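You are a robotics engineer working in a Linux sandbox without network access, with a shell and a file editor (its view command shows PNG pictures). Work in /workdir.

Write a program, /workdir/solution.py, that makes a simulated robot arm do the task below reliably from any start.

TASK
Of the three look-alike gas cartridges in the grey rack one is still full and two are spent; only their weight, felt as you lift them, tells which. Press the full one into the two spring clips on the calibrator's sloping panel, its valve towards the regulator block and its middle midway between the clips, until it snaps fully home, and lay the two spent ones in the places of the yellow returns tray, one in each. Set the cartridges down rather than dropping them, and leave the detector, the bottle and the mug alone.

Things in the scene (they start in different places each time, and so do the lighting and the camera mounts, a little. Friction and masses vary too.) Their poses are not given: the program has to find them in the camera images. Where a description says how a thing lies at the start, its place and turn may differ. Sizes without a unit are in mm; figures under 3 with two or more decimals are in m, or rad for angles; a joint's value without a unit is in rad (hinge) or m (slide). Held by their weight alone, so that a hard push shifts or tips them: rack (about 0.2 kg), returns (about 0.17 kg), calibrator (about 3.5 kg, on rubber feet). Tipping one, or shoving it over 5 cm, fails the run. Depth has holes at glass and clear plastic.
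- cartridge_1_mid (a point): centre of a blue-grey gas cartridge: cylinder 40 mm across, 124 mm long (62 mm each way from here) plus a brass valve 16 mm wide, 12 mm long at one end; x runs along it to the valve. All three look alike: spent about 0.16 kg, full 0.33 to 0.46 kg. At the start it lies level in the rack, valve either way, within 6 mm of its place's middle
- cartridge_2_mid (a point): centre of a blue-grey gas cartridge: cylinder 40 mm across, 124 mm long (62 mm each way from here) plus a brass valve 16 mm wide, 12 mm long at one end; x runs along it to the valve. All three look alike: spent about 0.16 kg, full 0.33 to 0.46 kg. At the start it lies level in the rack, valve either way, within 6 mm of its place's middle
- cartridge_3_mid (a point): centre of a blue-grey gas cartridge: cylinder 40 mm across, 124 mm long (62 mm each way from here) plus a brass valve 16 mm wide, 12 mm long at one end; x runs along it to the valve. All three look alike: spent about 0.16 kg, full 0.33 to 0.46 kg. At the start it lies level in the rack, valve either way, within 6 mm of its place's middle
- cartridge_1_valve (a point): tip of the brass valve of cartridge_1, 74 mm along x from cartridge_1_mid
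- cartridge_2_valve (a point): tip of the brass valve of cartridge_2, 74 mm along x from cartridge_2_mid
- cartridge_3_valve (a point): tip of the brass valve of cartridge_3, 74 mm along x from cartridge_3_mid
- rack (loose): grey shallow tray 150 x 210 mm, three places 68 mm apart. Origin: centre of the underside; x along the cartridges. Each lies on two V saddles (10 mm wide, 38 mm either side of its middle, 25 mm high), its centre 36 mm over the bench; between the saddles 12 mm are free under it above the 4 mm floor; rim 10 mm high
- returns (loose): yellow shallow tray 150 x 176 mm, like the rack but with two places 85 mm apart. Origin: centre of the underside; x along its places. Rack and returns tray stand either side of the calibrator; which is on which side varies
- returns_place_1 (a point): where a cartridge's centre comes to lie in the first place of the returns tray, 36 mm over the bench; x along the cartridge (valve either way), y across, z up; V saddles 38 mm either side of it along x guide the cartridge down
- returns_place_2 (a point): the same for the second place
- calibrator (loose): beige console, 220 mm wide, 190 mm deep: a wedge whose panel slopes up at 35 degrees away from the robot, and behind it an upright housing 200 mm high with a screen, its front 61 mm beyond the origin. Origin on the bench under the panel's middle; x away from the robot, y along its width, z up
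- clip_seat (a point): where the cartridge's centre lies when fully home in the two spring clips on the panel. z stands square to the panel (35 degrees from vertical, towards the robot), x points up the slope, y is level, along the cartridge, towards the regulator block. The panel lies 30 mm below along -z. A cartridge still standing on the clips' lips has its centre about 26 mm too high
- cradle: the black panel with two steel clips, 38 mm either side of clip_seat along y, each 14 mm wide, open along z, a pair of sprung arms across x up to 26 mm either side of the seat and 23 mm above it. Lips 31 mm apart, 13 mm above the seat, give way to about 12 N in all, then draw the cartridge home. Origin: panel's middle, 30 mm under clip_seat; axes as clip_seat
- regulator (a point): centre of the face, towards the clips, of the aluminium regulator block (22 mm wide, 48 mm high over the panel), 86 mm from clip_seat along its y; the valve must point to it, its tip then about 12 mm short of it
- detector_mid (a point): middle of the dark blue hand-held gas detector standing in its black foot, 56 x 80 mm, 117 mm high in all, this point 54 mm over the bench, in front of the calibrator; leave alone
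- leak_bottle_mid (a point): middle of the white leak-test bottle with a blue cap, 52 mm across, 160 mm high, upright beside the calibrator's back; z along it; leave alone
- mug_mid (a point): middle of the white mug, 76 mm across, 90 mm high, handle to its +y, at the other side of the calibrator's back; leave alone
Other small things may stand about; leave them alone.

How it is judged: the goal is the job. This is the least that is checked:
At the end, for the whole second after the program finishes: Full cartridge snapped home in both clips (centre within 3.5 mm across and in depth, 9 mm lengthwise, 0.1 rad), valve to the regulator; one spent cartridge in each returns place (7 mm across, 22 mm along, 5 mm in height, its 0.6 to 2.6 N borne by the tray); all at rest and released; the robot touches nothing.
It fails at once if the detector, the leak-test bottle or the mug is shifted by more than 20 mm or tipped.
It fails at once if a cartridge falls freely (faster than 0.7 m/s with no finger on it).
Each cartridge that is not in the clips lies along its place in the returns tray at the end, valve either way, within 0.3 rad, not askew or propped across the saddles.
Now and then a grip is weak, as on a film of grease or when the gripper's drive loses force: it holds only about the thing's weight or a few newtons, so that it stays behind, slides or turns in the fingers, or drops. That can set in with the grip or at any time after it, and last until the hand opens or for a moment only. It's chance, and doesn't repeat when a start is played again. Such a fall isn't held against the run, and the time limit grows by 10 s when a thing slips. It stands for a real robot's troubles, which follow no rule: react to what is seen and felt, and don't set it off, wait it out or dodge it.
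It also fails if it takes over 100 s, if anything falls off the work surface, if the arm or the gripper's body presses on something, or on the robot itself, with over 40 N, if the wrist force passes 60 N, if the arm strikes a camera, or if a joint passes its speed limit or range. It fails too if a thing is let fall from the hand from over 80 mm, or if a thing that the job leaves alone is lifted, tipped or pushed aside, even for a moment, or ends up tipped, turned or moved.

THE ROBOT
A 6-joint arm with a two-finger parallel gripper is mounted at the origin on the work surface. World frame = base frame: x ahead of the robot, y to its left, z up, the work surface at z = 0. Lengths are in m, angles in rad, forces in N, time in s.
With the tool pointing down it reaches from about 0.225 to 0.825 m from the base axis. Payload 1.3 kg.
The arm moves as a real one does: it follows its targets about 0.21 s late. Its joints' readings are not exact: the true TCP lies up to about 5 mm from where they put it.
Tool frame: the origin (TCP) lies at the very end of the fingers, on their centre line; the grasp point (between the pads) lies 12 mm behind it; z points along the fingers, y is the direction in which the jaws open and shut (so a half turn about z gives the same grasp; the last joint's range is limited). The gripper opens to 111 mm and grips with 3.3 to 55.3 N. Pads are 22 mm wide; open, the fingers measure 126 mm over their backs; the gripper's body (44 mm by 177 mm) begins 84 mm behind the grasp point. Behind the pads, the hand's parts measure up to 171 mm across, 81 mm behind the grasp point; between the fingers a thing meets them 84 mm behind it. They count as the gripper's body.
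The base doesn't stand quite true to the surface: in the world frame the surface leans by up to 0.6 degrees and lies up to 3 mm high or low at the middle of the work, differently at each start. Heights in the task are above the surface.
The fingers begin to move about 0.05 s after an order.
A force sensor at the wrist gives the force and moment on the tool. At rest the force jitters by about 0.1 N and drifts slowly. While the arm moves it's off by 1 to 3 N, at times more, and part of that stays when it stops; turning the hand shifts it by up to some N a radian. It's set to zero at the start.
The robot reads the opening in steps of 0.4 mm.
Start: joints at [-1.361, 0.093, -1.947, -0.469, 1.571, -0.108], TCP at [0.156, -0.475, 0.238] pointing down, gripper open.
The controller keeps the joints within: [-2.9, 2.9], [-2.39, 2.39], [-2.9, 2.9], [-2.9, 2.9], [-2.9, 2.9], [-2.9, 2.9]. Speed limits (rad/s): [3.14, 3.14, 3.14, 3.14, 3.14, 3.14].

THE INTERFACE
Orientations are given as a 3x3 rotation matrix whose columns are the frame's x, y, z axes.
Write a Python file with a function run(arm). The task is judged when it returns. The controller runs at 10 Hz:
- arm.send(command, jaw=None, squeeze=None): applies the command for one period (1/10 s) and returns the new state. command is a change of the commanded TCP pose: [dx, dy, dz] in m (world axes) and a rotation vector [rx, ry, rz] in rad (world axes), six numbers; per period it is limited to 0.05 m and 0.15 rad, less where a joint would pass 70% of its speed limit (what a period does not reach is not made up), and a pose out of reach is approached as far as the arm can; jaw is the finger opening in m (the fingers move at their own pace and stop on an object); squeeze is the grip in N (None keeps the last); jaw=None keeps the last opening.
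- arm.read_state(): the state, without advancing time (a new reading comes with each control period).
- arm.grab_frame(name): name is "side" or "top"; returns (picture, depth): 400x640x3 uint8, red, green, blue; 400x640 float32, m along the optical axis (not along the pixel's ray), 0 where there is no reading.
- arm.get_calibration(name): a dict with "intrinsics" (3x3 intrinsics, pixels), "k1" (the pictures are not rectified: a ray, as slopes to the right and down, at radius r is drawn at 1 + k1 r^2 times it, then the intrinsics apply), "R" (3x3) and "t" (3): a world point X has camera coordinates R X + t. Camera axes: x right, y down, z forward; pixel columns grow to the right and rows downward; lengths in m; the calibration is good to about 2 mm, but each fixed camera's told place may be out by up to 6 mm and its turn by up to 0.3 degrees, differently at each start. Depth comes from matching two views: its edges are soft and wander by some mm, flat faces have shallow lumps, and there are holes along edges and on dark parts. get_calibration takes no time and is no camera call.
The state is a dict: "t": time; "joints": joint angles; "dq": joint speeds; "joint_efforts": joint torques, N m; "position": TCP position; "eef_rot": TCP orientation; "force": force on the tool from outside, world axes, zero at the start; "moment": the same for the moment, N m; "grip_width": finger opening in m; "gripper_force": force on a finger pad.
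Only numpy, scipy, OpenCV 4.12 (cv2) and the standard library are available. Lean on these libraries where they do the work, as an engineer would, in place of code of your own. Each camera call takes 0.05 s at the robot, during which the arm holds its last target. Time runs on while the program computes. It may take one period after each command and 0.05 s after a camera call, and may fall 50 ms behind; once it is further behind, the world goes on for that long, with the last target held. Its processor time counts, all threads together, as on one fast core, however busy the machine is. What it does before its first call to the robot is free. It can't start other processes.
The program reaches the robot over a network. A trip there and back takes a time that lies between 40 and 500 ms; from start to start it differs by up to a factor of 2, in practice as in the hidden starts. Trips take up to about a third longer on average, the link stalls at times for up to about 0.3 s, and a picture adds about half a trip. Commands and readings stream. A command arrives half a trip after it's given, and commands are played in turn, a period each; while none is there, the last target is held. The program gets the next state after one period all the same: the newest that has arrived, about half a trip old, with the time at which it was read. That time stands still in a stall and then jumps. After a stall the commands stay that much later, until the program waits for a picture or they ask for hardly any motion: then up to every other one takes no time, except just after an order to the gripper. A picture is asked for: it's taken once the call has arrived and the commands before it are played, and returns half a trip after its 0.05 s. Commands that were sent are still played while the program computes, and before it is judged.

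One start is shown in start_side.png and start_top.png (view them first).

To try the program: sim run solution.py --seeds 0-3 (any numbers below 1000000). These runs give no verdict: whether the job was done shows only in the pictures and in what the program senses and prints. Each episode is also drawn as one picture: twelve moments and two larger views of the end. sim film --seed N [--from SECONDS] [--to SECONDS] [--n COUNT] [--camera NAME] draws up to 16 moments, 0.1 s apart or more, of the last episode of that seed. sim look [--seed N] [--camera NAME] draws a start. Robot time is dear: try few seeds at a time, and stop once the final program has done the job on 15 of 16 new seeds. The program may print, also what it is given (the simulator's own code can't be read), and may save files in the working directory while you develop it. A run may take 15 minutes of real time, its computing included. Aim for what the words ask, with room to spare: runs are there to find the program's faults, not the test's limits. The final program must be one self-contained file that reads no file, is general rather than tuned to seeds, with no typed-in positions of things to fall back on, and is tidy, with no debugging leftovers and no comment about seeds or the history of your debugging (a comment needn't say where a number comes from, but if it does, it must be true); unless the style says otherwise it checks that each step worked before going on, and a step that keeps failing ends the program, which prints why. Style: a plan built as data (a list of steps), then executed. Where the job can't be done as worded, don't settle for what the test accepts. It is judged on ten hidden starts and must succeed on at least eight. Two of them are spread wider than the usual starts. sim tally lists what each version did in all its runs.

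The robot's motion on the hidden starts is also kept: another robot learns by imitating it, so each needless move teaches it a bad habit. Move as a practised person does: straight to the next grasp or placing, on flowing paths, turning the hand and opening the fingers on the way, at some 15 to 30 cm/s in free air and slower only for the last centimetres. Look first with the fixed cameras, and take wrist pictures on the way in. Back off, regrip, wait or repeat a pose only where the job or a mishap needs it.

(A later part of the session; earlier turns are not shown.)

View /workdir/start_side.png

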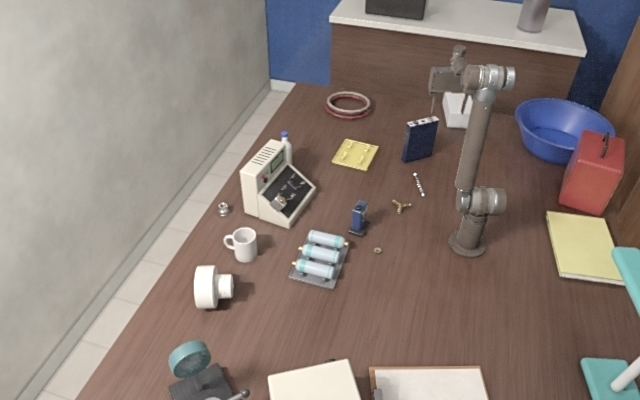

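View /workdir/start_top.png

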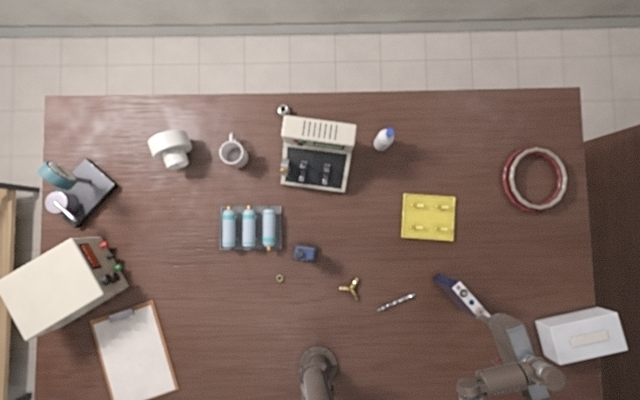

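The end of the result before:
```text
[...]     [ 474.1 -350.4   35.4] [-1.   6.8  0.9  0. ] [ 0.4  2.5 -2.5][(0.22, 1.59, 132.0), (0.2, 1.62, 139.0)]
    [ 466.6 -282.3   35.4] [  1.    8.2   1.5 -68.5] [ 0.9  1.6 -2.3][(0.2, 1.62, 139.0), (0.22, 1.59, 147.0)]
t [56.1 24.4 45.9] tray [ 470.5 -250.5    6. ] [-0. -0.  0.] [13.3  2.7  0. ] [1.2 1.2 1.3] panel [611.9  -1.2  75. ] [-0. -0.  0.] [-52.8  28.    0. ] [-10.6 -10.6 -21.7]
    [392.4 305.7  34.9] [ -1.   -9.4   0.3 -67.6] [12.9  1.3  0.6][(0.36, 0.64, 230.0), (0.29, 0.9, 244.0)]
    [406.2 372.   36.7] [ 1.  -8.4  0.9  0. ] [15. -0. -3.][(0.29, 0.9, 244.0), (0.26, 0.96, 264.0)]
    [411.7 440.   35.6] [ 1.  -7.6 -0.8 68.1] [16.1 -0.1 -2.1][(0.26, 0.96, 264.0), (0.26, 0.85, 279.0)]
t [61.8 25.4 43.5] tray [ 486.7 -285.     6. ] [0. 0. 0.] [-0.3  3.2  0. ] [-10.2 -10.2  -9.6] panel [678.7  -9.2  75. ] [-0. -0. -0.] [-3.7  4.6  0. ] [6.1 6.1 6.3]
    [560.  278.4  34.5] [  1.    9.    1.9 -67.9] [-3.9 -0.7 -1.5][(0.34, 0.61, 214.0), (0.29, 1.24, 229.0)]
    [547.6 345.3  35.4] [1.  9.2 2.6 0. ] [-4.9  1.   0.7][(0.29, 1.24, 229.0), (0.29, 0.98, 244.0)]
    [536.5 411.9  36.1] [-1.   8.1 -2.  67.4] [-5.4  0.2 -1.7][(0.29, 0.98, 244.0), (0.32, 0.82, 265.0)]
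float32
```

```bash
cd /workdir; mkdir -p log; (cat p1.py; cat <<'E'
import pickle,time
def run(arm):
    L=[];s=arm.read_state();F=[]
    T=Camera(arm,'top');S=Camera(arm,'side')
    rs=sorted(find_cartridges(T.first),key=lambda r:r.p[1])
    off=np.mean([fit_cartridge(S.first,r).p-r.p for r in rs],0)/2;off[2]=.2*(T.rise+S.rise)
    Rl=turn((T.lean+S.lean)/2)
    rob=lambda p:Rl@(p-WORK_MIDDLE)+WORK_MIDDLE+off
    s=arm.read_state();c=[s['position'].copy(),s['eef_rot'].copy()]
    def tick(p,R,tag,**k):
        s=arm.send(np.r_[p-c[0],Rotation.from_matrix(R@c[1].T).as_rotvec()],**k);c[:]=p,R
        L.append((tag,p,R,s));return s
    def hold(n,tag,**k):
        for i in range(n):tick(*c,tag,**k)
    def go(p,R,n,tag,**k):
        p0=c[0];sl=Slerp([0,1],Rotation.from_matrix([c[1],R]))
        for i in range(1,n+1):
            u=i/n;u=u*u*(3-2*u);tick(p0+(p-p0)*u,sl(u).as_matrix(),tag,**k)
    hold(5,'start')
    a=np.mean([r.axis*np.sign(r.axis[0]) for r in rs],0);a[2]=0;a=unit(a)
    R=np.c_[a,np.cross(-UP,a),-UP]
    go(c[0]+.05*UP,c[1],6,'up')
    for i,r in enumerate(rs):
        p=rob(r.p)-.010*UP
        if i==0: go(p+.22*UP,R,22,'over',jaw=.061)
        go(p+.06*UP,R,10,'down',jaw=.061);hold(5,'hover');go(p,R,8,'down2');hold(8,'open')
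        hold(10,'close',jaw=.0,squeeze=35)
        go(p+.04*UP,R,6,'lift');hold(10,'weigh')
        F.append((arm.grab_frame('top'),arm.grab_frame('side'),arm.read_state()))
        go(p+.002*UP,R,8,'lower');hold(6,'low');hold(7,'rel',jaw=.061);go(p+.06*UP,R,6,'up')
    pickle.dump((L,F,rs,off,Rl,T,S) if 0 else dict(L=L,F=F,rs=[tuple(r) for r in rs],off=off,Rl=Rl,T={k:v for k,v in vars(T).items() if k not in('arm','first')},S={k:v for k,v in vars(S).items() if k not in('arm','first')}),open('/workdir/log/probe.pkl','wb'))
E
) > probe.py; sim run probe.py --seeds 0-0; cat > t2.py <<'E'
import pickle,numpy as np
from scipy.spatial.transform import Rotation as Ro
np.set_printoptions(precision=2,suppress=True,linewidth=220,floatmode='fixed',sign=' ')
d=pickle.load(open('log/probe.pkl','rb'))
for tag,p,R,s in d['L']:
    print(f"{tag:6}{s['t']:6.2f} z{p[2]*1e3:6.1f}",((s['position']-p)*1e3).round(1),(Ro.from_matrix(s['eef_rot']@R.T).as_rotvec()*1e3).astype(int),s['force'],(s['moment']*1e3).astype(int),f"{s['grip_width']*1e3:.1f} {s['gripper_force']:.1f}",s['joint_efforts'][1:3])
E
python3 t2.py; ls pics
```

```text
seed 0: ran (32.2 s, 0.09 s of it while the program computed)
  peaks (forces smoothed over 0.04 s; joint_speed as a share of its limit): {'wrist_N': 5.72, 'joint_speed': 0.19}
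seed 0 drawn, picture: /workdir/pics/film_13_0.png
1 run
start   0.61 z 227.2 [ 0.30 -0.90  1.50] [-4 -1  0] [ 0.07 -0.02  0.40] [-10  -8   0] 111.1 0.0 [-10.62   8.09]
start   0.72 z 227.2 [ 0.20 -0.60  0.90] [-2  0  0] [-0.26 -0.03 -0.55] [ 17   0   5] 111.1 0.0 [-10.69   7.92]
start   0.82 z 227.2 [ 0.10 -0.10  0.10] [ 0  0  0] [-0.21  0.45 -1.72] [ 32   9   1] 111.1 0.0 [-10.48   8.07]
start   0.93 z 227.2 [ 0.10 -0.30  0.60] [-1  0  0] [-0.04  0.15 -1.33] [18 -2 -9] 111.1 0.0 [-10.70   8.06]
start   1.04 z 227.2 [ 0.30 -0.70  1.30] [-3  0  0] [ 0.17  0.08  0.20] [  0 -15   0] 111.1 0.0 [-10.56   8.14]
up      1.12 z 231.0 [ 0.10 -0.20 -3.40] [ 0  0  0] [-0.14  0.44 -1.48] [27  5 -7] 111.1 0.0 [-10.56   8.06]
up      1.24 z 240.2 [  0.10  -0.20 -12.70] [ 0  0  0] [-0.10  0.39 -1.45] [25 -4 -4] 111.1 0.0 [-10.91   8.23]
up      1.32 z 252.2 [  0.30  -0.70 -23.90] [-3  0  0] [-0.13 -0.02 -0.14] [-5 -8  3] 111.1 0.0 [-16.38  10.70]
up      1.44 z 264.3 [  0.20  -0.40 -32.40] [-3  0  0] [ 0.06 -0.06 -1.76] [28 -7 -3] 111.1 0.0 [-17.97  13.03]
up      1.54 z 273.5 [  0.70  -2.90 -29.50] [-15  -3   0] [-0.23  0.57 -0.89] [ 5  0  0] 111.1 0.0 [-16.46  12.17]
up      1.62 z 277.2 [  0.90  -3.90 -23.80] [-21  -4   0] [-0.13  0.53 -0.61] [21  0 -4] 111.1 0.0 [-16.32  12.11]
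over    1.72 z 277.0 [ -0.80  -4.40 -12.00] [-24  -5  -7] [ 0.19  0.74 -0.86] [ 17   8   3] 111.1 0.0 [-16.03  12.26]
over    1.83 z 276.4 [-6.00 -4.80 -0.00] [-25  -5 -31] [ 0.06  0.28 -0.71] [ 29   3  12] 111.1 0.0 [-15.74  12.12]
over    1.91 z 275.5 [-14.30  -5.40   6.30] [-26  -6 -67] [ 0.18  0.05 -0.55] [29 -1  4] 104.8 0.0 [-15.30  12.02]
over    2.02 z 274.2 [-25.40  -6.20  11.20] [ -26   -5 -113] [-0.12  0.32 -0.77] [32 13 -6] 88.6 0.0 [-15.69  12.31]
over    2.10 z 272.7 [-38.60  -7.10  13.90] [ -26   -2 -163] [-0.26  0.35 -1.03] [ 40  11   4] 75.6 0.0 [-12.06  12.78]
over    2.23 z 270.9 [-46.40  -7.00  18.40] [ -30   -6 -197] [-0.38  0.83 -0.49] [ 65  18   4] 62.0 0.0 [-3.51 12.59]
over    2.33 z 268.9 [-53.50  -6.70  19.60] [ -27   -8 -230] [-0.21  1.03 -0.71] [ 51  31   0] 61.3 0.0 [-3.99 12.59]
over    2.42 z 266.8 [-60.60  -7.10  19.70] [ -24   -9 -264] [-0.30  0.26 -1.20] [29 11 -2] 60.9 0.0 [-4.43 12.66]
over    2.53 z 264.5 [-64.80  -7.30  19.80] [ -22  -10 -283] [-1.75  0.02 -0.54] [ 34  28   0] 60.9 0.0 [-4.59 12.71]
over    2.62 z 262.2 [-70.50  -7.50  20.50] [ -20  -12 -309] [-0.32 -0.06 -0.80] [ 33  28   0] 60.9 0.0 [-4.67 12.46]
over    2.73 z 259.9 [-73.70  -7.70  20.90] [ -18  -13 -323] [-0.07  0.70 -1.66] [29 30 -4] 60.9 0.0 [-4.99 12.55]
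over    2.82 z 257.5 [-77.40  -8.00  21.30] [ -16  -15 -339] [-0.40  0.44 -0.82] [33 25 -1] 60.9 0.0 [-5.14 12.60]
over    2.94 z 255.2 [-73.10  -7.90  20.80] [ -14  -17 -320] [ 0.05  0.66 -0.89] [ 30  26   3] 60.9 0.0 [-5.60 12.50]
over    3.04 z 252.9 [-72.50  -7.90  20.70] [ -12  -19 -318] [-0.72  0.13 -0.01] [ 30  25   5] 60.9 0.0 [-5.88 12.50]
over    3.13 z 250.8 [-72.40  -8.00  20.70] [  -9  -20 -317] [-0.79  0.11 -0.81] [34 33 -2] 60.9 0.0 [-6.31 12.63]
over    3.24 z 248.8 [-67.60  -7.80  20.20] [  -7  -22 -296] [-0.31 -0.28 -0.51] [ 30  25   7] 60.9 0.0 [-6.76 12.55]
over    3.33 z 247.0 [-65.20  -7.50  19.90] [  -5  -22 -286] [-0.44 -0.35 -1.24] [ 33  32   8] 60.9 0.0 [-7.06 12.65]
over    3.43 z 245.5 [-59.80  -7.30  19.40] [  -4  -24 -263] [-0.90  0.10 -0.13] [ 28  45   7] 60.9 0.0 [-7.51 12.55]
over    3.54 z 244.2 [-51.10  -7.20  18.90] [  -4  -27 -227] [-0.41 -0.25 -1.84] [ 25  36   9] 60.9 0.0 [-7.78 12.60]
over    3.61 z 243.3 [-47.90  -7.10  18.80] [  -4  -28 -215] [-0.84  0.13 -1.82] [ 13  39   4] 60.9 0.0 [-8.02 12.44]
over    3.74 z 242.7 [-32.00  -5.20  16.90] [  -3  -29 -148] [-0.99 -0.48 -0.97] [ 25  43  17] 60.9 0.0 [-8.50 12.60]
over    3.83 z 242.5 [-20.70  -3.10  15.80] [  -3  -30 -103] [-0.40 -0.42 -0.51] [ 18  39   7] 60.9 0.0 [-8.77 12.56]
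down    3.92 z 238.0 [-8.60 -0.40 19.20] [  5 -41 -61] [ 0.09  0.83 -0.97] [113 -61   8] 60.9 0.0 [-9.05 12.47]
down    4.03 z 225.8 [-3.30 -2.20 30.00] [  0 -33 -27] [-1.06 -0.00 -0.53] [ 22  37  14] 60.9 0.0 [-9.27 12.48]
down    4.13 z 207.9 [-0.20 -3.20 46.60] [  0 -32 -11] [-0.60 -0.86 -0.54] [ 15  37  13] 60.9 0.0 [-8.96 12.24]
down    4.24 z 186.1 [ 0.50 -4.60 64.70] [  0 -29  -4] [-0.73 -0.25 -0.80] [ 29  51   5] 60.9 0.0 [-9.48  7.31]
down    4.34 z 162.5 [ 2.40 -7.80 84.10] [-10 -36  -1] [-1.08 -0.66  0.44] [-6 42  9] 60.9 0.0 [-7.15  4.87]
down    4.44 z 138.8 [ 2.30 -7.20 91.70] [ -6 -32   0] [-0.74 -0.27 -0.73] [ 25  38   4] 60.9 0.0 [-9.16  6.02]
down    4.53 z 117.0 [ 2.40 -7.70 98.20] [ -7 -32   0] [-0.61  0.20 -0.58] [  7  54   6] 60.9 0.0 [-8.71  5.79]
down    4.64 z  99.1 [ 2.70 -7.90 91.20] [ -6 -32   0] [-0.26 -0.22 -0.76] [ 11  53   6] 60.9 0.0 [-9.30  5.85]
down    4.72 z  86.9 [ 2.70 -7.80 86.10] [ -5 -31   0] [-1.04 -0.60 -0.58] [21 44 -5] 60.9 0.0 [-9.55  5.83]
down    4.83 z  82.5 [ 2.60 -7.90 66.40] [ -5 -31   0] [-0.71 -0.30 -1.37] [ 13  58  10] 60.9 0.0 [-10.14   5.65]
hover   4.93 z  82.5 [ 2.50 -7.60 44.80] [ -4 -30   0] [-0.34  0.42 -0.84] [ 23  48   3] 60.9 0.0 [-10.53   5.72]
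hover   5.04 z  82.5 [ 2.20 -7.20 28.50] [ -3 -29   0] [-0.90 -0.50 -1.41] [ 20  44  16] 60.9 0.0 [-11.01   5.63]
hover   5.12 z  82.5 [ 2.10 -6.90 20.60] [ -3 -30   0] [-1.55 -0.37 -1.39] [ 15  46   8] 60.9 0.0 [-10.90   5.44]
hover   5.23 z  82.5 [ 1.90 -6.20 15.40] [ -2 -31   0] [-0.73 -0.47 -0.77] [ 20  51   7] 60.9 0.0 [-10.57   5.28]
hover   5.34 z  82.5 [ 1.60 -5.90 13.40] [ -2 -31   0] [-0.85 -0.26 -0.71] [ 16  44   3] 60.9 0.0 [-10.33   4.95]
down2   5.43 z  79.9 [ 1.50 -5.50 15.10] [ -1 -31   0] [-0.83 -0.21 -0.75] [ 12  54   5] 60.9 0.0 [-10.24   5.13]
down2   5.54 z  73.1 [ 1.40 -5.20 21.40] [  0 -31   0] [-0.76 -0.31 -0.67] [ 16  45  11] 60.9 0.0 [-10.25   4.93]
down2   5.63 z  63.5 [ 1.30 -5.20 30.60] [  0 -31   0] [-0.99 -0.25 -0.53] [ 13  46   5] 60.9 0.0 [-9.88  4.89]
down2   5.70 z  52.5 [ 1.40 -5.20 40.60] [ -1 -31   0] [-0.86 -0.34 -0.37] [ 16  48   7] 60.9 0.0 [-9.72  4.90]
down2   5.83 z  41.4 [ 1.40 -5.20 46.10] [  0 -31   0] [-0.68 -0.45 -0.54] [ 16  47   5] 60.9 0.0 [-9.71  4.68]
down2   5.93 z  31.8 [ 1.30 -5.10 48.00] [  0 -31   0] [-0.32 -0.12 -0.11] [ 14  41   8] 60.9 0.0 [-9.70  4.62]
down2   6.03 z  25.0 [ 1.20 -4.90 45.10] [  0 -30   0] [-0.71 -0.14 -0.46] [ 25  41   8] 60.9 0.0 [-10.12   4.62]
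down2   6.14 z  22.5 [ 1.10 -4.90 36.50] [  0 -30   0] [-1.17 -0.14 -0.57] [ 18  51   5] 60.9 0.0 [-10.56   4.68]
open    6.22 z  22.5 [ 1.10 -4.70 28.30] [  1 -30   0] [-1.12 -0.78 -0.69] [ 15  44   9] 60.9 0.0 [-10.79   4.67]
open    6.34 z  22.5 [ 1.00 -4.60 19.00] [  1 -30   0] [-1.03 -0.27 -0.78] [ 11  47   4] 60.9 0.0 [-11.16   4.69]
open    6.42 z  22.5 [ 1.00 -4.70 15.30] [  1 -30   0] [-1.17 -0.13 -1.07] [ 19  51   3] 60.9 0.0 [-11.11   4.60]
open    6.54 z  22.5 [ 1.20 -4.90 12.70] [  0 -31   0] [-0.99 -0.34 -0.66] [ 23  39   9] 60.9 0.0 [-10.83   4.50]
open    6.63 z  22.5 [ 1.30 -5.00 12.10] [  0 -31   0] [-0.95 -0.15 -0.60] [ 19  49  10] 60.9 0.0 [-10.63   4.48]
open    6.72 z  22.5 [ 1.30 -5.00 11.80] [  0 -31   0] [-0.87 -0.20 -0.57] [ 23  42   5] 60.9 0.0 [-10.74   4.40]
open    6.83 z  22.5 [ 1.30 -4.90 11.60] [  0 -31   0] [-0.99 -0.10 -0.57] [ 26  52   8] 60.9 0.0 [-10.67   4.34]
open    6.93 z  22.5 [ 1.20 -4.90 11.40] [  0 -31   0] [-0.91 -0.08 -0.54] [ 24  55  11] 60.9 0.0 [-10.63   4.40]
close   7.04 z  22.5 [ 0.90 -5.20 11.40] [  0 -31   0] [-0.94 -0.19 -0.61] [ 17  51   8] 60.9 0.0 [-10.68   4.38]
close   7.14 z  22.5 [ 0.80 -5.30 11.30] [  0 -31   0] [-0.91 -0.09 -0.56] [ 14  54   9] 60.9 0.0 [-10.66   4.41]
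close   7.23 z  22.5 [ 0.70 -5.30 11.30] [  0 -31  -1] [-0.88  0.00 -0.67] [ 24  43   8] 53.5 0.0 [-10.67   4.40]
close   7.33 z  22.5 [ 3.30 -2.50 10.90] [ 11 -42   4] [-1.10  2.35  1.73] [ 618   58   30] 39.1 34.0 [-10.60   4.75]
close   7.44 z  22.5 [ 2.60 -3.30 11.30] [  8 -40   3] [-1.41  2.30  1.00] [ 535   42   36] 39.1 35.0 [-10.64   4.65]
close   7.54 z  22.5 [ 2.50 -3.50 11.40] [  6 -38   3] [-0.42  2.61  1.57] [573 -73  69] 39.1 35.0 [-10.64   4.66]
close   7.63 z  22.5 [ 2.30 -3.80 11.40] [  4 -36   2] [-0.10  2.18  1.17] [ 505 -142   58] 39.1 35.0 [-10.66   4.64]
close   7.73 z  22.5 [ 1.80 -4.20 11.50] [  2 -34   1] [-0.08  2.24  1.22] [ 475 -164   53] 39.1 35.0 [-10.52   4.76]
close   7.83 z  22.5 [ 1.60 -4.50 11.50] [  1 -33   0] [-0.04  2.12  1.16] [ 467 -171   62] 39.1 35.0 [-10.62   4.64]
close   7.94 z  22.5 [ 1.50 -4.50 11.50] [  1 -33   0] [ 0.06  2.37  1.30] [ 513 -203   68] 39.1 35.0 [-10.64   4.70]
lift    8.00 z  25.4 [ 1.50 -4.40  8.50] [  1 -33   0] [ 0.04  2.45  1.37] [ 539 -205   78] 39.1 35.0 [-10.58   4.72]
lift    8.13 z  32.8 [ 1.10 -4.90  1.10] [  0 -31   0] [ 0.02  2.04  1.19] [ 467 -188   56] 39.1 35.0 [-10.57   4.67]
lift    8.24 z  42.5 [ 1.10 -4.90 -8.50] [  0 -31   0] [-0.02  2.11  1.37] [ 472 -198   63] 39.1 35.0 [-13.49   5.05]
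lift    8.32 z  52.1 [  1.00  -4.90 -18.20] [  0 -31   0] [ 0.19  1.51  1.77] [ 406 -218   64] 39.1 35.0 [-21.82   5.75]
lift    8.41 z  59.5 [ -1.00  -3.70 -26.10] [  5 -23   0] [-0.55  1.03 -0.27] [ 269 -147   69] 39.1 35.0 [-26.26   7.38]
lift    8.53 z  62.5 [ -5.80  -4.30 -24.00] [ 1 -6 -2] [-0.92  0.28 -3.28] [ 17  37  11] 39.1 35.0 [-28.02  11.31]
weigh   8.63 z  62.5 [ -3.80  -4.40 -12.00] [  5 -18  -4] [-0.66 -0.93 -3.02] [ 29  34   0] 39.1 35.0 [-26.68  10.86]
weigh   8.74 z  62.5 [-2.50 -6.30 -0.00] [ -2 -20  -3] [-0.61 -0.52 -1.77] [-22  86  12] 39.1 35.0 [-25.19  10.35]
weigh   8.81 z  62.5 [-1.40 -6.20  4.70] [ -2 -25  -3] [-0.61 -0.15 -2.24] [ 17  40  11] 39.1 35.0 [-25.31  10.67]
weigh   8.93 z  62.5 [-0.80 -5.80  8.80] [ -1 -27  -2] [-1.25 -0.23 -2.22] [ 11  66  11] 39.1 35.0 [-25.88  10.96]
weigh   9.03 z  62.5 [-0.50 -5.60  9.80] [  0 -28  -2] [-0.96 -0.46 -2.11] [ 13  61   6] 39.1 35.0 [-26.19  11.03]
weigh   9.13 z  62.5 [-0.30 -5.60 10.40] [  0 -28  -2] [-0.95 -0.36 -2.35] [ 10  65   3] 39.1 35.0 [-26.20  11.14]
weigh   9.24 z  62.5 [-0.10 -5.70 10.80] [  0 -29  -2] [-1.01 -0.31 -2.44] [ 14  62   0] 39.1 35.0 [-26.30  11.03]
weigh   9.34 z  62.5 [ 0.10 -5.70 10.90] [  0 -30  -2] [-0.85 -0.24 -2.38] [ 13  63  14] 39.1 35.0 [-26.27  11.13]
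weigh   9.43 z  62.5 [ 0.10 -5.70 11.10] [  0 -30  -2] [-0.91 -0.32 -2.35] [ 17  61   8] 39.1 35.0 [-26.26  11.14]
weigh   9.53 z  62.5 [ 0.20 -5.70 11.10] [  0 -30  -2] [-0.86 -0.28 -2.45] [ 12  63   7] 39.1 35.0 [-26.32  11.06]
lower  10.17 z  60.8 [ 1.10 -4.90 12.90] [  0 -30   0] [-1.02 -0.26 -2.26] [  9  61   9] 39.1 35.0 [-26.42  11.21]
lower  10.25 z  56.5 [ 1.10 -4.90 17.20] [  0 -30   0] [-1.02 -0.36 -2.21] [  9  57  14] 39.1 35.0 [-26.38  11.18]
lower  10.36 z  50.4 [ 1.10 -4.80 23.20] [  0 -30   0] [-0.90 -0.41 -2.27] [ 14  63   7] 39.1 35.0 [-24.22  10.84]
lower  10.44 z  43.5 [ 1.10 -4.90 30.20] [  0 -30   0] [-0.93 -0.29 -2.22] [  4  64   6] 39.1 35.0 [-19.44  10.17]
lower  10.56 z  36.5 [ 2.50 -6.40 38.60] [ -6 -36   0] [-1.02 -0.02 -1.76] [ 45  86   8] 39.1 35.0 [-10.04   8.18]
lower  10.65 z  30.4 [ 3.50 -7.60 41.90] [-10 -39   0] [-0.64 -0.55 -1.44] [ 24  64  11] 39.1 35.0 [-10.33   5.27]
lower  10.76 z  26.1 [ 3.40 -7.50 37.70] [ -7 -38   0] [-1.15 -0.75 -1.44] [ 19  63   7] 39.1 35.0 [-11.03   5.01]
lower  10.86 z  24.5 [ 2.50 -6.30 30.20] [ -3 -34   0] [-1.13 -0.49 -2.41] [ 36  68   3] 39.1 35.0 [-11.53   5.24]
low    10.96 z  24.5 [ 1.90 -5.60 22.40] [ -1 -32   0] [-0.40 -0.19 -2.67] [ 16  61   6] 39.1 35.0 [-11.63   5.19]
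low    11.05 z  24.5 [ 1.50 -5.20 17.20] [  0 -31   0] [-0.40 -0.15 -2.41] [ 17  64   9] 39.1 35.0 [-11.84   5.27]
low    11.16 z  24.5 [ 1.40 -5.00 13.60] [  0 -31   0] [-1.17 -0.09 -2.56] [ 16  64   6] 39.1 35.0 [-11.79   5.00]
low    11.27 z  24.5 [ 1.40 -5.00 12.30] [  0 -31   0] [-1.04 -0.29 -2.27] [ 13  66  13] 39.1 35.0 [-11.56   4.98]
low    11.36 z  24.5 [ 1.40 -5.00 11.90] [  0 -31   0] [-1.07 -0.28 -2.33] [ 16  65  11] 39.1 35.0 [-11.55   5.01]
low    11.47 z  24.5 [ 1.30 -4.90 11.60] [  0 -31   0] [-1.05 -0.27 -2.43] [ 13  66   4] 39.1 35.0 [-11.50   4.93]
rel    11.54 z  24.5 [ 1.30 -4.90 11.50] [  0 -31   0] [-0.96 -0.29 -2.39] [  9  64  12] 39.1 35.0 [-11.44   4.90]
rel    11.64 z  24.5 [ 1.30 -4.90 11.40] [  0 -31   0] [-1.06 -0.31 -2.15] [ 18  71   7] 39.1 35.0 [-11.54   4.82]
rel    11.76 z  24.5 [ 2.00 -4.90 12.00] [  0 -34   0] [-0.95 -0.08 -0.49] [ 52  49  10] 46.5 0.0 [-11.36   4.77]
rel    11.86 z  24.5 [ 1.60 -5.20 11.80] [ -1 -32   0] [-0.83 -0.44 -0.86] [  2  44  12] 58.3 0.0 [-10.97   4.68]
rel    11.97 z  24.5 [ 1.70 -5.20 12.00] [ -1 -32   0] [-0.79 -0.10 -0.83] [ 25  62   9] 60.9 0.0 [-10.80   4.62]
rel    12.06 z  24.5 [ 1.70 -5.30 12.00] [ -1 -32   0] [-0.76 -0.23 -0.90] [  9  54   8] 60.9 0.0 [-10.57   4.51]
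rel    12.17 z  24.5 [ 1.70 -5.10 11.90] [ -1 -32   0] [-0.79 -0.15 -1.03] [ 25  48  11] 60.9 0.0 [-10.33   4.33]
up     12.27 z  28.8 [ 1.70 -5.30  7.70] [ -1 -32   0] [-0.88 -0.35 -0.74] [ 10  54   0] 60.9 0.0 [-10.14   4.35]
up     12.37 z  39.5 [ 1.70 -5.20 -3.10] [ -1 -32   0] [-0.74 -0.12 -0.82] [ 21  48   8] 60.9 0.0 [-9.91  4.22]
up     12.47 z  53.5 [  1.40  -5.30 -17.10] [  0 -32   0] [-0.88  0.05 -0.70] [ 12  46   2] 60.9 0.0 [-14.06   4.39]
up     12.53 z  67.4 [  0.60  -4.80 -31.70] [  2 -29   0] [-0.70  0.20 -0.37] [ 12  35   5] 60.9 0.0 [-22.79   5.23]
up     12.66 z  78.2 [ -1.80  -2.20 -40.70] [ 12 -21  -1] [-0.67 -0.51 -1.66] [  4  35   1] 60.9 0.0 [-28.36   8.87]
up     12.76 z  82.5 [ -1.90  -1.90 -33.10] [ 11 -22  -1] [-1.14 -0.05 -1.03] [ 27  44   5] 60.9 0.0 [-26.31  10.53]
down   12.86 z  82.5 [ -0.90  -5.40 -17.60] [  6 -25  -1] [-1.19 -0.38 -0.91] [  3  42   9] 60.9 0.0 [-24.92  10.15]
down   12.97 z  82.4 [  0.30 -11.80  -2.60] [  1 -30   0] [-0.41 -0.45  0.17] [  6  40   6] 60.9 0.0 [-23.69   9.95]
down   13.05 z  82.4 [  0.40 -19.70   4.50] [  0 -31  -1] [-0.71 -0.54 -0.34] [  9  39   0] 60.9 0.0 [-23.84   9.99]
down   13.14 z  82.4 [ -0.10 -28.30   8.20] [  0 -30  -2] [-0.82 -0.35 -0.80] [22 53 -3] 60.9 0.0 [-24.67   8.93]
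down   13.27 z  82.4 [  0.00 -38.10  13.10] [ -4 -34  -6] [-0.91 -0.53 -0.42] [-25  31   5] 60.9 0.0 [-23.88   4.21]
down   13.35 z  82.3 [ -2.20 -44.20  12.90] [ -1 -32  -9] [-0.55 -0.54 -0.59] [  2  51   5] 60.9 0.0 [-24.64   4.96]
down   13.43 z  82.3 [ -4.20 -48.70  12.00] [  0 -30 -12] [-1.38 -0.55 -0.55] [-30  99   6] 60.9 0.0 [-24.89   5.03]
down   13.56 z  82.3 [ -1.20 -41.00  11.80] [  0 -30  -5] [-1.13 -0.39 -0.90] [-1 55 11] 60.9 0.0 [-24.09   4.80]
down   13.66 z  82.3 [  1.30 -33.70  11.70] [  0 -30   0] [-1.06 -0.58 -0.82] [  1  54  13] 60.9 0.0 [-23.92   4.86]
down   13.76 z  82.2 [  3.80 -23.40  11.60] [  0 -31   6] [-0.60 -0.19 -0.69] [ 24  33   4] 60.9 0.0 [-23.65   4.82]
hover  13.87 z  82.2 [  3.30 -15.10  11.60] [  0 -31   5] [-1.18 -0.06 -0.57] [ 29  55  12] 60.9 0.0 [-23.21   4.83]
hover  13.96 z  82.2 [  1.90 -11.00  11.50] [  0 -30   2] [-1.56 -0.32 -0.31] [ 28  45   3] 60.9 0.0 [-23.15   4.77]
< truncated lines 134-160 >
...  16.67 z  22.2 [ 2.10 -3.80 11.50] [  2 -34   1] [-0.37  2.19  1.43] [ 497 -141   62] 39.1 35.0 [-9.49  4.23]
close  16.77 z  22.2 [ 2.10 -3.80 11.50] [  2 -34   1] [-0.34  2.39  1.48] [ 541 -166   67] 39.1 35.0 [-9.35  4.03]
close  16.87 z  22.2 [ 2.00 -3.90 11.50] [  2 -33   1] [-0.14  2.65  1.50] [ 576 -180   66] 39.1 35.0 [-9.58  4.23]
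lift   16.96 z  25.2 [ 1.90 -3.90  8.50] [  1 -33   1] [-0.22  2.80  1.72] [ 625 -172   71] 39.1 35.0 [-9.42  4.16]
lift   17.07 z  32.6 [ 1.50 -4.50  1.20] [  0 -31   1] [-0.20  2.03  1.59] [ 503 -191   69] 39.1 35.0 [-9.46  4.18]
lift   17.15 z  42.2 [ 1.50 -4.60 -8.50] [  0 -31   1] [-0.31  2.05  1.42] [ 460 -179   62] 39.1 35.0 [-10.77   4.12]
lift   17.27 z  51.9 [  1.40  -4.60 -18.10] [  0 -30   1] [ 0.01  1.84  1.86] [ 408 -218   69] 39.1 35.0 [-20.65   5.15]
lift   17.37 z  59.3 [ -1.40  -3.30 -25.80] [  5 -20   0] [-0.30  0.85 -1.82] [222 -92  34] 39.1 35.0 [-25.30   6.96]
lift   17.47 z  62.2 [ -5.80  -5.00 -23.60] [ 0 -8 -3] [-0.57 -0.39 -3.26] [  3  35   1] 39.1 35.0 [-26.11  10.57]
weigh  17.57 z  62.2 [ -5.20  -5.90 -13.00] [  3 -16  -6] [-1.02  0.98 -3.45] [ 32  32   1] 39.1 35.0 [-24.93  10.35]
weigh  17.67 z  62.2 [-4.10 -7.80 -2.00] [ -3 -20  -6] [-1.36 -0.07 -2.09] [-12  59  12] 39.1 35.0 [-23.71   9.97]
weigh  17.77 z  62.2 [-2.70 -7.90  5.30] [ -2 -25  -6] [-1.16 -0.17 -2.25] [ 13  57   5] 39.1 35.0 [-23.57  10.07]
weigh  17.84 z  62.2 [-2.10 -7.50  8.00] [ -1 -26  -6] [-0.79  0.02 -2.12] [ 10  52   1] 39.1 35.0 [-23.87  10.44]
weigh  17.95 z  62.2 [-1.50 -6.90  9.70] [  0 -27  -5] [-0.92  0.11 -2.21] [ 18  56   5] 39.1 35.0 [-24.25  10.56]
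weigh  18.07 z  62.2 [-0.60 -6.10 10.40] [  0 -28  -3] [-0.80  0.02 -2.21] [ 16  46  10] 39.1 35.0 [-24.47  10.49]
weigh  18.17 z  62.2 [ 0.00 -5.60 10.70] [  0 -29  -2] [-0.76 -0.18 -2.46] [ 12  48   3] 39.1 35.0 [-24.43  10.53]
weigh  18.26 z  62.2 [ 0.40 -5.30 10.90] [  0 -30  -1] [-0.88 -0.31 -2.39] [ 12  57   3] 39.1 35.0 [-24.37  10.64]
weigh  18.37 z  62.2 [ 0.60 -5.20 11.10] [  0 -30  -1] [-0.87 -0.39 -2.30] [  7  50   0] 39.1 35.0 [-24.45  10.60]
weigh  18.38 z  62.2 [ 0.70 -5.20 11.10] [  0 -30   0] [-0.83 -0.25 -2.27] [  8  59  10] 39.1 35.0 [-24.34  10.57]
lower  19.14 z  60.6 [ 0.90 -5.10 12.90] [  0 -31   0] [-0.92 -0.39 -2.42] [ 15  54   5] 39.1 35.0 [-24.49  10.51]
lower  19.23 z  56.3 [ 0.90 -5.10 17.20] [  0 -31   0] [-0.80 -0.38 -2.30] [ 15  57   6] 39.1 35.0 [-24.50  10.71]
lower  19.35 z  50.2 [ 0.90 -5.10 23.30] [  0 -31   0] [-0.84 -0.34 -2.39] [  6  56   9] 39.1 35.0 [-21.65  10.23]
lower  19.45 z  43.2 [ 1.00 -5.20 30.30] [  0 -31   0] [-1.16 -0.06 -2.52] [ 26  71   0] 39.1 35.0 [-14.21   9.26]
lower  19.54 z  36.3 [ 2.60 -6.90 38.70] [ -7 -38   0] [-0.81 -0.37 -1.35] [  7  53   8] 39.1 35.0 [-8.53  7.40]
lower  19.65 z  30.2 [ 3.40 -7.50 39.70] [ -7 -38   0] [-0.77  0.22 -2.28] [ 48  65   7] 39.1 35.0 [-10.15   4.84]
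lower  19.74 z  25.9 [ 3.40 -7.60 37.50] [ -7 -38   0] [-1.04 -0.44 -1.76] [-1 47  5] 39.1 35.0 [-9.66  4.42]
lower  19.83 z  24.2 [ 2.30 -6.50 30.80] [ -3 -34   0] [-1.24 -0.39 -2.84] [ 35  60   9] 39.1 35.0 [-10.32   4.83]
low    19.96 z  24.2 [ 1.60 -5.70 21.60] [ -1 -32   0] [-0.84 -0.33 -1.98] [ 27  57   0] 39.1 35.0 [-10.40   4.61]
low    20.02 z  24.2 [ 1.30 -5.50 18.20] [  0 -31   0] [-0.90 -0.08 -2.72] [ 24  59  12] 39.1 35.0 [-10.58   4.59]
low    20.13 z  24.2 [ 1.10 -5.20 13.90] [  0 -31   0] [-0.71 -0.27 -2.36] [ 26  60   2] 39.1 35.0 [-10.53   4.59]
low    20.25 z  24.2 [ 1.10 -5.20 12.30] [  0 -31   0] [-0.87 -0.19 -2.29] [ 13  51   6] 39.1 35.0 [-10.36   4.45]
low    20.33 z  24.2 [ 1.10 -5.20 11.90] [  0 -31   0] [-0.80 -0.23 -2.21] [ 17  55   6] 39.1 35.0 [-10.30   4.35]
low    20.43 z  24.2 [ 1.10 -5.20 11.60] [  0 -31   0] [-0.74 -0.28 -2.20] [ 10  50  15] 39.1 35.0 [-10.23   4.33]
rel    20.55 z  24.2 [ 1.00 -5.10 11.40] [  0 -31   0] [-0.78 -0.29 -2.27] [ 14  53   7] 39.1 35.0 [-10.22   4.40]
rel    20.64 z  24.2 [ 1.00 -5.10 11.40] [  0 -31   0] [-0.68 -0.38 -2.23] [ 19  56   5] 39.1 35.0 [-10.26   4.35]
rel    20.75 z  24.2 [ 1.90 -5.20 12.10] [  0 -34   0] [-0.62 -0.38 -0.36] [-5 22  5] 48.7 0.0 [-9.91  4.35]
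rel    20.86 z  24.2 [ 1.60 -5.20 11.90] [  0 -33   0] [-0.78 -0.22 -0.58] [ 32  55   9] 59.4 0.0 [-9.77  4.23]
rel    20.94 z  24.2 [ 1.50 -5.20 11.90] [ -1 -32   0] [-1.19 -0.43 -0.77] [ 10  65   2] 60.9 0.0 [-9.54  4.17]
rel    21.04 z  24.2 [ 1.70 -5.30 12.10] [ -1 -33   0] [-0.93 -0.33 -0.51] [  3  46   5] 60.9 0.0 [-9.40  3.96]
rel    21.16 z  24.2 [ 1.60 -5.20 11.90] [ -1 -32   0] [-0.79 -0.16 -0.69] [ 26  49   8] 60.9 0.0 [-9.21  3.97]
up     21.23 z  28.5 [ 1.60 -5.20  7.70] [ -1 -32   0] [-0.62 -0.27 -0.58] [ 15  48   1] 60.9 0.0 [-8.91  3.78]
up     21.35 z  39.3 [ 1.70 -5.30 -3.00] [ -1 -32   0] [-0.85 -0.24 -0.50] [ 15  52  13] 60.9 0.0 [-8.79  3.71]
up     21.46 z  53.2 [  1.40  -5.00 -17.20] [  0 -31   0] [-0.86 -0.06 -0.47] [ 15  32   8] 60.9 0.0 [-14.75   4.07]
up     21.56 z  67.2 [ -0.40  -3.20 -32.80] [  7 -24   0] [-0.84 -0.15 -1.74] [  2  30   4] 60.9 0.0 [-26.12   5.72]
up     21.62 z  78.0 [ -1.40  -2.20 -41.60] [ 11 -21   0] [-0.79  0.05 -1.96] [ 17  49   6] 60.9 0.0 [-26.55   7.60]
up     21.75 z  82.2 [ -1.80  -1.70 -31.10] [ 10 -21   0] [-0.87  0.72 -1.31] [ 30  56   3] 60.9 0.0 [-24.62  10.05]
down   21.85 z  82.3 [ -0.30  -4.80 -16.40] [  6 -25   0] [-0.00 -0.36  0.25] [  0  26   8] 60.9 0.0 [-22.64   9.34]
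down   21.96 z  82.3 [  1.00 -10.30  -4.00] [  4 -26   0] [-0.70  0.39 -0.64] [ 14  56  10] 60.9 0.0 [-22.49   9.80]
down   22.06 z  82.4 [  2.90 -18.40   4.30] [  2 -29   0] [-0.77 -0.32 -0.24] [ 11  49  14] 60.9 0.0 [-22.15   9.61]
down   22.15 z  82.5 [  4.10 -27.10   7.70] [  1 -29  -1] [-0.99  0.00 -1.28] [ 28  58   4] 60.9 0.0 [-23.00   8.02]
down   22.15 z  82.6 [  5.90 -37.10   7.60] [  1 -29  -1] [-0.99  0.00 -1.28] [ 28  58   4] 60.9 0.0 [-23.00   8.02]
down   22.34 z  82.6 [  5.30 -43.00  12.10] [  0 -32  -8] [-0.70 -0.15 -0.93] [ 16  38  13] 60.9 0.0 [-22.92   4.39]
down   22.46 z  82.7 [  4.90 -44.00  11.40] [  0 -31  -8] [-0.99  0.31 -0.71] [ 35  37  12] 60.9 0.0 [-22.22   4.60]
down   22.54 z  82.8 [  7.20 -45.20  11.40] [  0 -31  -3] [-0.86 -0.30 -0.88] [-8 44  9] 60.9 0.0 [-22.64   4.28]
down   22.65 z  82.8 [  7.90 -41.30  11.20] [  0 -31   0] [-1.18 -0.46 -0.59] [  3  37   4] 60.9 0.0 [-22.32   4.46]
down   22.75 z  82.9 [  6.80 -34.40  11.20] [  0 -31   0] [-0.94 -0.19 -0.48] [16 36 -2] 60.9 0.0 [-21.94   4.40]
hover  22.84 z  82.9 [  5.30 -26.30  11.30] [  0 -31   0] [-0.39  0.04 -0.91] [ 18  46   5] 60.9 0.0 [-21.61   4.41]
hover  22.94 z  82.9 [  4.00 -18.00  11.30] [  0 -31   1] [-1.21  0.17 -0.51] [ 22  42   4] 60.9 0.0 [-21.30   4.37]
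hover  23.04 z  82.9 [  3.50 -10.70  11.40] [  0 -31   3] [-1.19 -0.48 -0.55] [ 20  51   1] 60.9 0.0 [-21.00   4.44]
hover  23.15 z  82.9 [ 4.60 -4.30 11.50] [  9 -39   3] [ 0.07  0.92 -0.75] [125 -42   7] 60.9 0.0 [-20.94   4.36]
hover  23.24 z  82.9 [ 1.20 -6.20 11.30] [ -3 -28   1] [-1.56 -0.67 -0.57] [-36  94   9] 60.9 0.0 [-20.94   4.40]
down2  23.35 z  80.3 [ 0.80 -5.80 13.90] [ -2 -28   0] [-0.74  0.01 -0.73] [ 25  41  10] 60.9 0.0 [-20.83   4.36]
down2  23.45 z  73.5 [ 0.70 -5.50 20.60] [ -1 -29   0] [-0.87 -0.15 -0.72] [ 21  43   2] 60.9 0.0 [-20.97   4.24]
down2  23.55 z  63.9 [ 0.90 -5.40 30.20] [ -1 -30   0] [-0.73 -0.10 -0.70] [ 18  45   8] 60.9 0.0 [-18.51   4.26]
down2  23.64 z  52.9 [ 1.20 -5.50 41.50] [ -3 -33   0] [-0.93 -0.17 -0.89] [ 14  47   4] 60.9 0.0 [-9.62  4.29]
down2  23.73 z  41.8 [ 2.20 -6.20 52.20] [ -7 -38   0] [-0.80 -0.40  0.44] [  9  34  17] 60.9 0.0 [-6.15  3.51]
down2  23.85 z  32.2 [ 1.70 -5.50 51.50] [ -4 -35   0] [-0.55  0.22 -0.34] [ 34  53   7] 60.9 0.0 [-7.31  4.15]
down2  23.96 z  25.4 [ 1.50 -5.30 46.60] [ -2 -33   0] [-0.17 -0.28 -0.65] [ 19  48  10] 60.9 0.0 [-7.60  3.89]
down2  24.02 z  22.9 [ 1.30 -5.10 42.50] [ -1 -32   0] [-1.04  0.17 -1.00] [ 20  44   4] 60.9 0.0 [-7.94  3.88]
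open   24.06 z  22.9 [ 1.20 -5.00 38.00] [  0 -31   0] [-1.08  0.04 -1.26] [ 19  46   4] 60.9 0.0 [-8.02  3.83]
open   24.06 z  22.9 [ 1.20 -5.00 38.00] [  0 -31   0] [-1.08  0.04 -1.26] [ 19  46   4] 60.9 0.0 [-8.02  3.83]
open   24.35 z  22.9 [ 1.00 -4.80 15.20] [  0 -30   0] [-0.81 -0.31 -0.50] [ 10  33   4] 60.9 0.0 [-8.58  3.54]
open   24.46 z  22.9 [ 1.10 -4.90 12.80] [  0 -31   0] [-1.07 -0.43 -0.60] [ 12  51   7] 60.9 0.0 [-8.38  3.42]
open   24.50 z  22.9 [ 1.20 -4.90 12.40] [  0 -31   0] [-0.97 -0.37 -0.63] [ 23  51  15] 60.9 0.0 [-8.41  3.48]
open   24.66 z  22.9 [ 1.20 -4.90 11.70] [  0 -31   0] [-0.93  0.06 -0.51] [ 25  46   6] 60.9 0.0 [-8.31  3.29]
open   24.73 z  22.9 [ 1.20 -4.90 11.50] [  0 -31   0] [-1.11 -0.13 -0.48] [ 27  52  10] 60.9 0.0 [-8.25  3.47]
open   24.85 z  22.9 [ 1.10 -4.90 11.40] [  0 -31   0] [-1.00 -0.10 -0.55] [ 29  53  13] 60.9 0.0 [-8.25  3.38]
close  24.96 z  22.9 [ 1.10 -4.90 11.30] [  0 -31   0] [-1.08 -0.03 -0.55] [ 24  50   6] 60.9 0.0 [-8.26  3.36]
close  25.06 z  22.9 [ 1.10 -4.90 11.30] [  0 -31   0] [-0.94 -0.13 -0.47] [ 26  56   8] 60.9 0.0 [-8.16  3.47]
close  25.16 z  22.9 [ 1.10 -4.90 11.30] [  0 -31   0] [-0.99 -0.17 -0.49] [ 24  52  12] 58.3 0.0 [-8.25  3.37]
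close  25.24 z  22.9 [ 1.10 -4.80 11.30] [  0 -31   0] [-0.97 -0.12 -0.48] [ 22  50   9] 47.6 0.0 [-8.25  3.33]
close  25.36 z  22.9 [ 2.50 -2.50 11.00] [  8 -37   0] [-0.97  0.30 -0.83] [ 52  49  46] 38.7 35.6 [-8.16  3.64]
close  25.45 z  22.9 [ 2.40 -2.60 10.90] [  8 -36   1] [-0.23  0.78 -1.31] [172 -58  45] 38.7 35.6 [-8.09  3.66]
close  25.56 z  22.9 [ 2.30 -2.60 11.00] [  7 -36   1] [-0.09  1.67 -0.87] [ 356 -119   44] 38.7 35.6 [-8.17  3.76]
close  25.62 z  22.9 [ 2.20 -2.60 10.90] [  7 -35   1] [-0.10  2.08 -0.38] [ 488 -126   51] 38.7 35.6 [-8.20  3.74]
close  25.74 z  22.9 [ 1.60 -3.50 11.00] [  4 -33   1] [-0.17  1.71 -0.43] [ 386 -170   83] 38.7 35.7 [-8.16  3.73]
close  25.78 z  22.9 [ 1.50 -3.60 10.90] [  3 -32   1] [-0.05  1.77 -0.58] [ 392 -181   80] 38.7 35.7 [-8.11  3.76]
lift   25.78 z  25.8 [ 1.50 -3.60  8.00] [  3 -32   1] [-0.05  1.77 -0.58] [ 392 -181   80] 38.7 35.7 [-8.11  3.76]
lift   26.06 z  33.2 [ 0.70 -4.60  0.60] [  1 -31   0] [-0.16  1.80 -0.23] [ 428 -209   99] 38.7 35.7 [-8.15  3.81]
lift   26.15 z  42.9 [ 0.70 -4.60 -9.00] [  1 -31   0] [ 0.10  1.83 -0.47] [ 439 -231  100] 38.7 35.7 [-10.02   3.84]
lift   26.23 z  52.5 [  0.60  -4.80 -18.70] [  1 -30   0] [ 0.00  1.79 -0.40] [ 435 -230  101] 38.7 35.7 [-17.30   4.62]
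lift   26.34 z  59.9 [ -2.00  -4.60 -25.80] [  3 -21  -3] [-0.05 -0.19 -2.37] [  64 -240   -9] 38.7 35.7 [-23.41   6.60]
lift   26.45 z  62.9 [ -7.30  -5.10 -24.80] [ 0 -3 -4] [-1.08 -0.03 -6.18] [  76  104    5] 38.7 35.6 [-26.49  10.51]
weigh  26.55 z  62.9 [ -5.80  -5.40 -14.30] [  3 -14  -6] [-0.87  0.24 -5.42] [ 66  65   2] 38.7 35.6 [-24.45  10.57]
weigh  26.63 z  62.9 [-4.10 -7.00 -4.60] [ -2 -18  -6] [-1.34  0.01 -4.47] [-44  98   5] 38.7 35.6 [-23.42  10.31]
weigh  26.76 z  62.9 [-2.00 -7.10  5.20] [ -2 -25  -5] [-0.97 -0.67 -4.75] [-2 72  6] 38.7 35.6 [-23.00  10.50]
weigh  26.85 z  62.9 [-1.30 -6.50  8.30] [ -1 -27  -4] [-1.29 -0.24 -4.78] [ 21  81  14] 38.7 35.6 [-23.50  10.74]
weigh  26.92 z  62.9 [-1.00 -6.20  9.30] [  0 -27  -3] [-0.90 -0.11 -4.98] [ 13  75   5] 38.7 35.6 [-23.73  10.92]
weigh  26.92 z  62.9 [-1.00 -6.20  9.30] [  0 -27  -3] [-0.90 -0.11 -4.98] [ 13  75   5] 38.7 35.6 [-23.73  10.92]
weigh  27.14 z  62.9 [ 0.10 -5.40 10.70] [  0 -29  -1] [-0.79 -0.31 -5.10] [ 16  81   8] 38.7 35.6 [-24.05  11.10]
weigh  27.26 z  62.9 [ 0.50 -5.20 10.90] [  0 -30  -1] [-0.73 -0.09 -5.10] [ 14  75   9] 38.7 35.6 [-24.07  10.99]
weigh  27.36 z  62.9 [ 0.60 -5.20 11.10] [  0 -30  -1] [-0.85 -0.13 -5.09] [ 23  85   5] 38.7 35.6 [-23.88  11.01]
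weigh  27.46 z  62.9 [ 0.70 -5.10 11.10] [  0 -30   0] [-0.83 -0.18 -5.05] [ 16  82  13] 38.7 35.6 [-23.98  11.10]
lower  28.07 z  61.2 [ 0.80 -5.10 12.90] [  0 -31   0] [-0.85 -0.15 -4.88] [ 15  88   6] 38.7 35.6 [-23.92  11.18]
lower  28.19 z  56.9 [ 0.90 -5.10 17.20] [  0 -30   0] [-0.94 -0.17 -4.94] [ 16  86   3] 38.7 35.6 [-23.75  10.97]
lower  28.27 z  50.8 [ 0.90 -5.10 23.30] [  0 -31   0] [-0.83 -0.15 -5.04] [ 21  83   4] 38.7 35.6 [-21.38  10.78]
lower  28.39 z  43.9 [ 1.10 -5.30 30.40] [  0 -32   0] [-1.10  0.12 -5.46] [  60  128   15] 38.7 35.6 [-10.65   9.25]
lower  28.42 z  36.9 [ 1.50 -5.70 37.80] [ -2 -34   0] [-1.66  0.17 -4.97] [  79  128    5] 38.7 35.6 [-9.45  8.80]
lower  28.42 z  30.8 [ 1.50 -5.70 43.90] [ -2 -34   0] [-1.66  0.17 -4.97] [  79  128    5] 38.7 35.6 [-9.45  8.80]
lower  28.68 z  26.5 [ 2.90 -7.00 36.20] [ -4 -36   0] [-0.60 -0.21 -4.93] [  7  87   8] 38.7 35.6 [-10.20   5.21]
lower  28.79 z  24.9 [ 2.00 -6.00 33.60] [ -1 -33   0] [-0.95 -0.08 -4.93] [ 43  94  11] 38.7 35.6 [-10.00   5.24]
low    28.89 z  24.9 [ 2.10 -6.10 31.30] [ -2 -34   0] [-0.80 -0.32 -4.11] [ 13  70   0] 38.7 35.6 [-9.17  4.71]
low    28.99 z  24.9 [ 1.60 -5.70 26.30] [ -1 -32   0] [-0.51 -0.23 -4.46] [ 22  88  10] 38.7 35.6 [-9.72  4.91]
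low    29.07 z  24.9 [ 1.10 -5.30 21.30] [  0 -31   0] [-0.61 -0.27 -4.85] [ 24  87  10] 38.7 35.6 [-10.20   4.84]
low    29.19 z  24.9 [ 0.90 -5.10 15.80] [  0 -30   0] [-0.91 -0.52 -4.83] [ 21  91   9] 38.7 35.6 [-10.30   4.78]
low    29.29 z  24.9 [ 0.80 -5.00 13.10] [  0 -30   0] [-0.94 -0.29 -4.95] [ 19  76   6] 38.7 35.6 [-10.32   4.70]
low    29.38 z  24.9 [ 0.90 -5.10 12.10] [  0 -31   0] [-0.82 -0.29 -4.82] [ 22  84   6] 38.7 35.6 [-10.03   4.59]
rel    29.48 z  24.9 [ 1.00 -5.20 11.70] [  0 -31   0] [-0.74 -0.13 -4.78] [ 17  76   9] 38.7 35.6 [-10.08   4.50]
rel    29.58 z  24.9 [ 1.00 -5.10 11.50] [  0 -31   0] [-0.90 -0.07 -4.79] [ 20  79  12] 38.7 35.6 [-10.09   4.60]
rel    29.69 z  24.9 [ 2.70 -6.60 13.70] [ -5 -37   0] [-0.17 -0.71  0.45] [-37 -17   8] 48.7 0.0 [-9.46  4.36]
rel    29.75 z  24.9 [ 1.60 -5.70 12.10] [ -2 -34   0] [-1.27  0.56 -1.94] [62 92 -3] 56.8 0.0 [-8.99  4.21]
rel    29.88 z  24.9 [ 1.70 -5.80 12.30] [ -2 -34   0] [-1.30  0.18 -1.84] [ 54  96   5] 60.9 0.0 [-8.31  3.87]
rel    29.99 z  24.9 [ 2.30 -6.30 13.20] [ -4 -36   0] [-0.54 -0.05 -0.31] [-8 18  5] 60.9 0.0 [-7.56  3.54]
rel    30.08 z  24.9 [ 1.70 -5.60 12.20] [ -1 -33   0] [-0.56 -0.28 -0.64] [ 14  34   2] 60.9 0.0 [-8.27  3.63]
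up     30.15 z  29.2 [ 1.60 -5.70  7.90] [ -1 -33   0] [-0.94 -0.45 -0.38] [  0  46   9] 60.9 0.0 [-7.78  3.55]
up     30.15 z  39.9 [ 1.60 -5.70 -2.90] [ -1 -33   0] [-0.94 -0.45 -0.38] [  0  46   9] 60.9 0.0 [-7.78  3.55]
up     30.38 z  53.9 [  1.20  -5.20 -17.30] [  0 -31   0] [-0.45 -0.14 -0.75] [ 17  28   2] 60.9 0.0 [-12.66   3.44]
up     30.48 z  67.8 [  0.20  -4.30 -32.30] [  4 -27   0] [-0.63 -0.19 -0.63] [ 23  34   2] 60.9 0.0 [-21.72   4.09]
up     30.58 z  78.6 [ -1.50  -2.90 -41.70] [  9 -21   0] [-0.61 -0.61 -1.77] [ 18  41   4] 60.9 0.0 [-24.21   6.42]
up     30.68 z  82.9 [ -2.30  -2.20 -37.90] [  9 -20   0] [-1.37 -0.20 -1.05] [ 33  65  14] 60.9 0.0 [-22.35   9.29]
film_13_0.png
```

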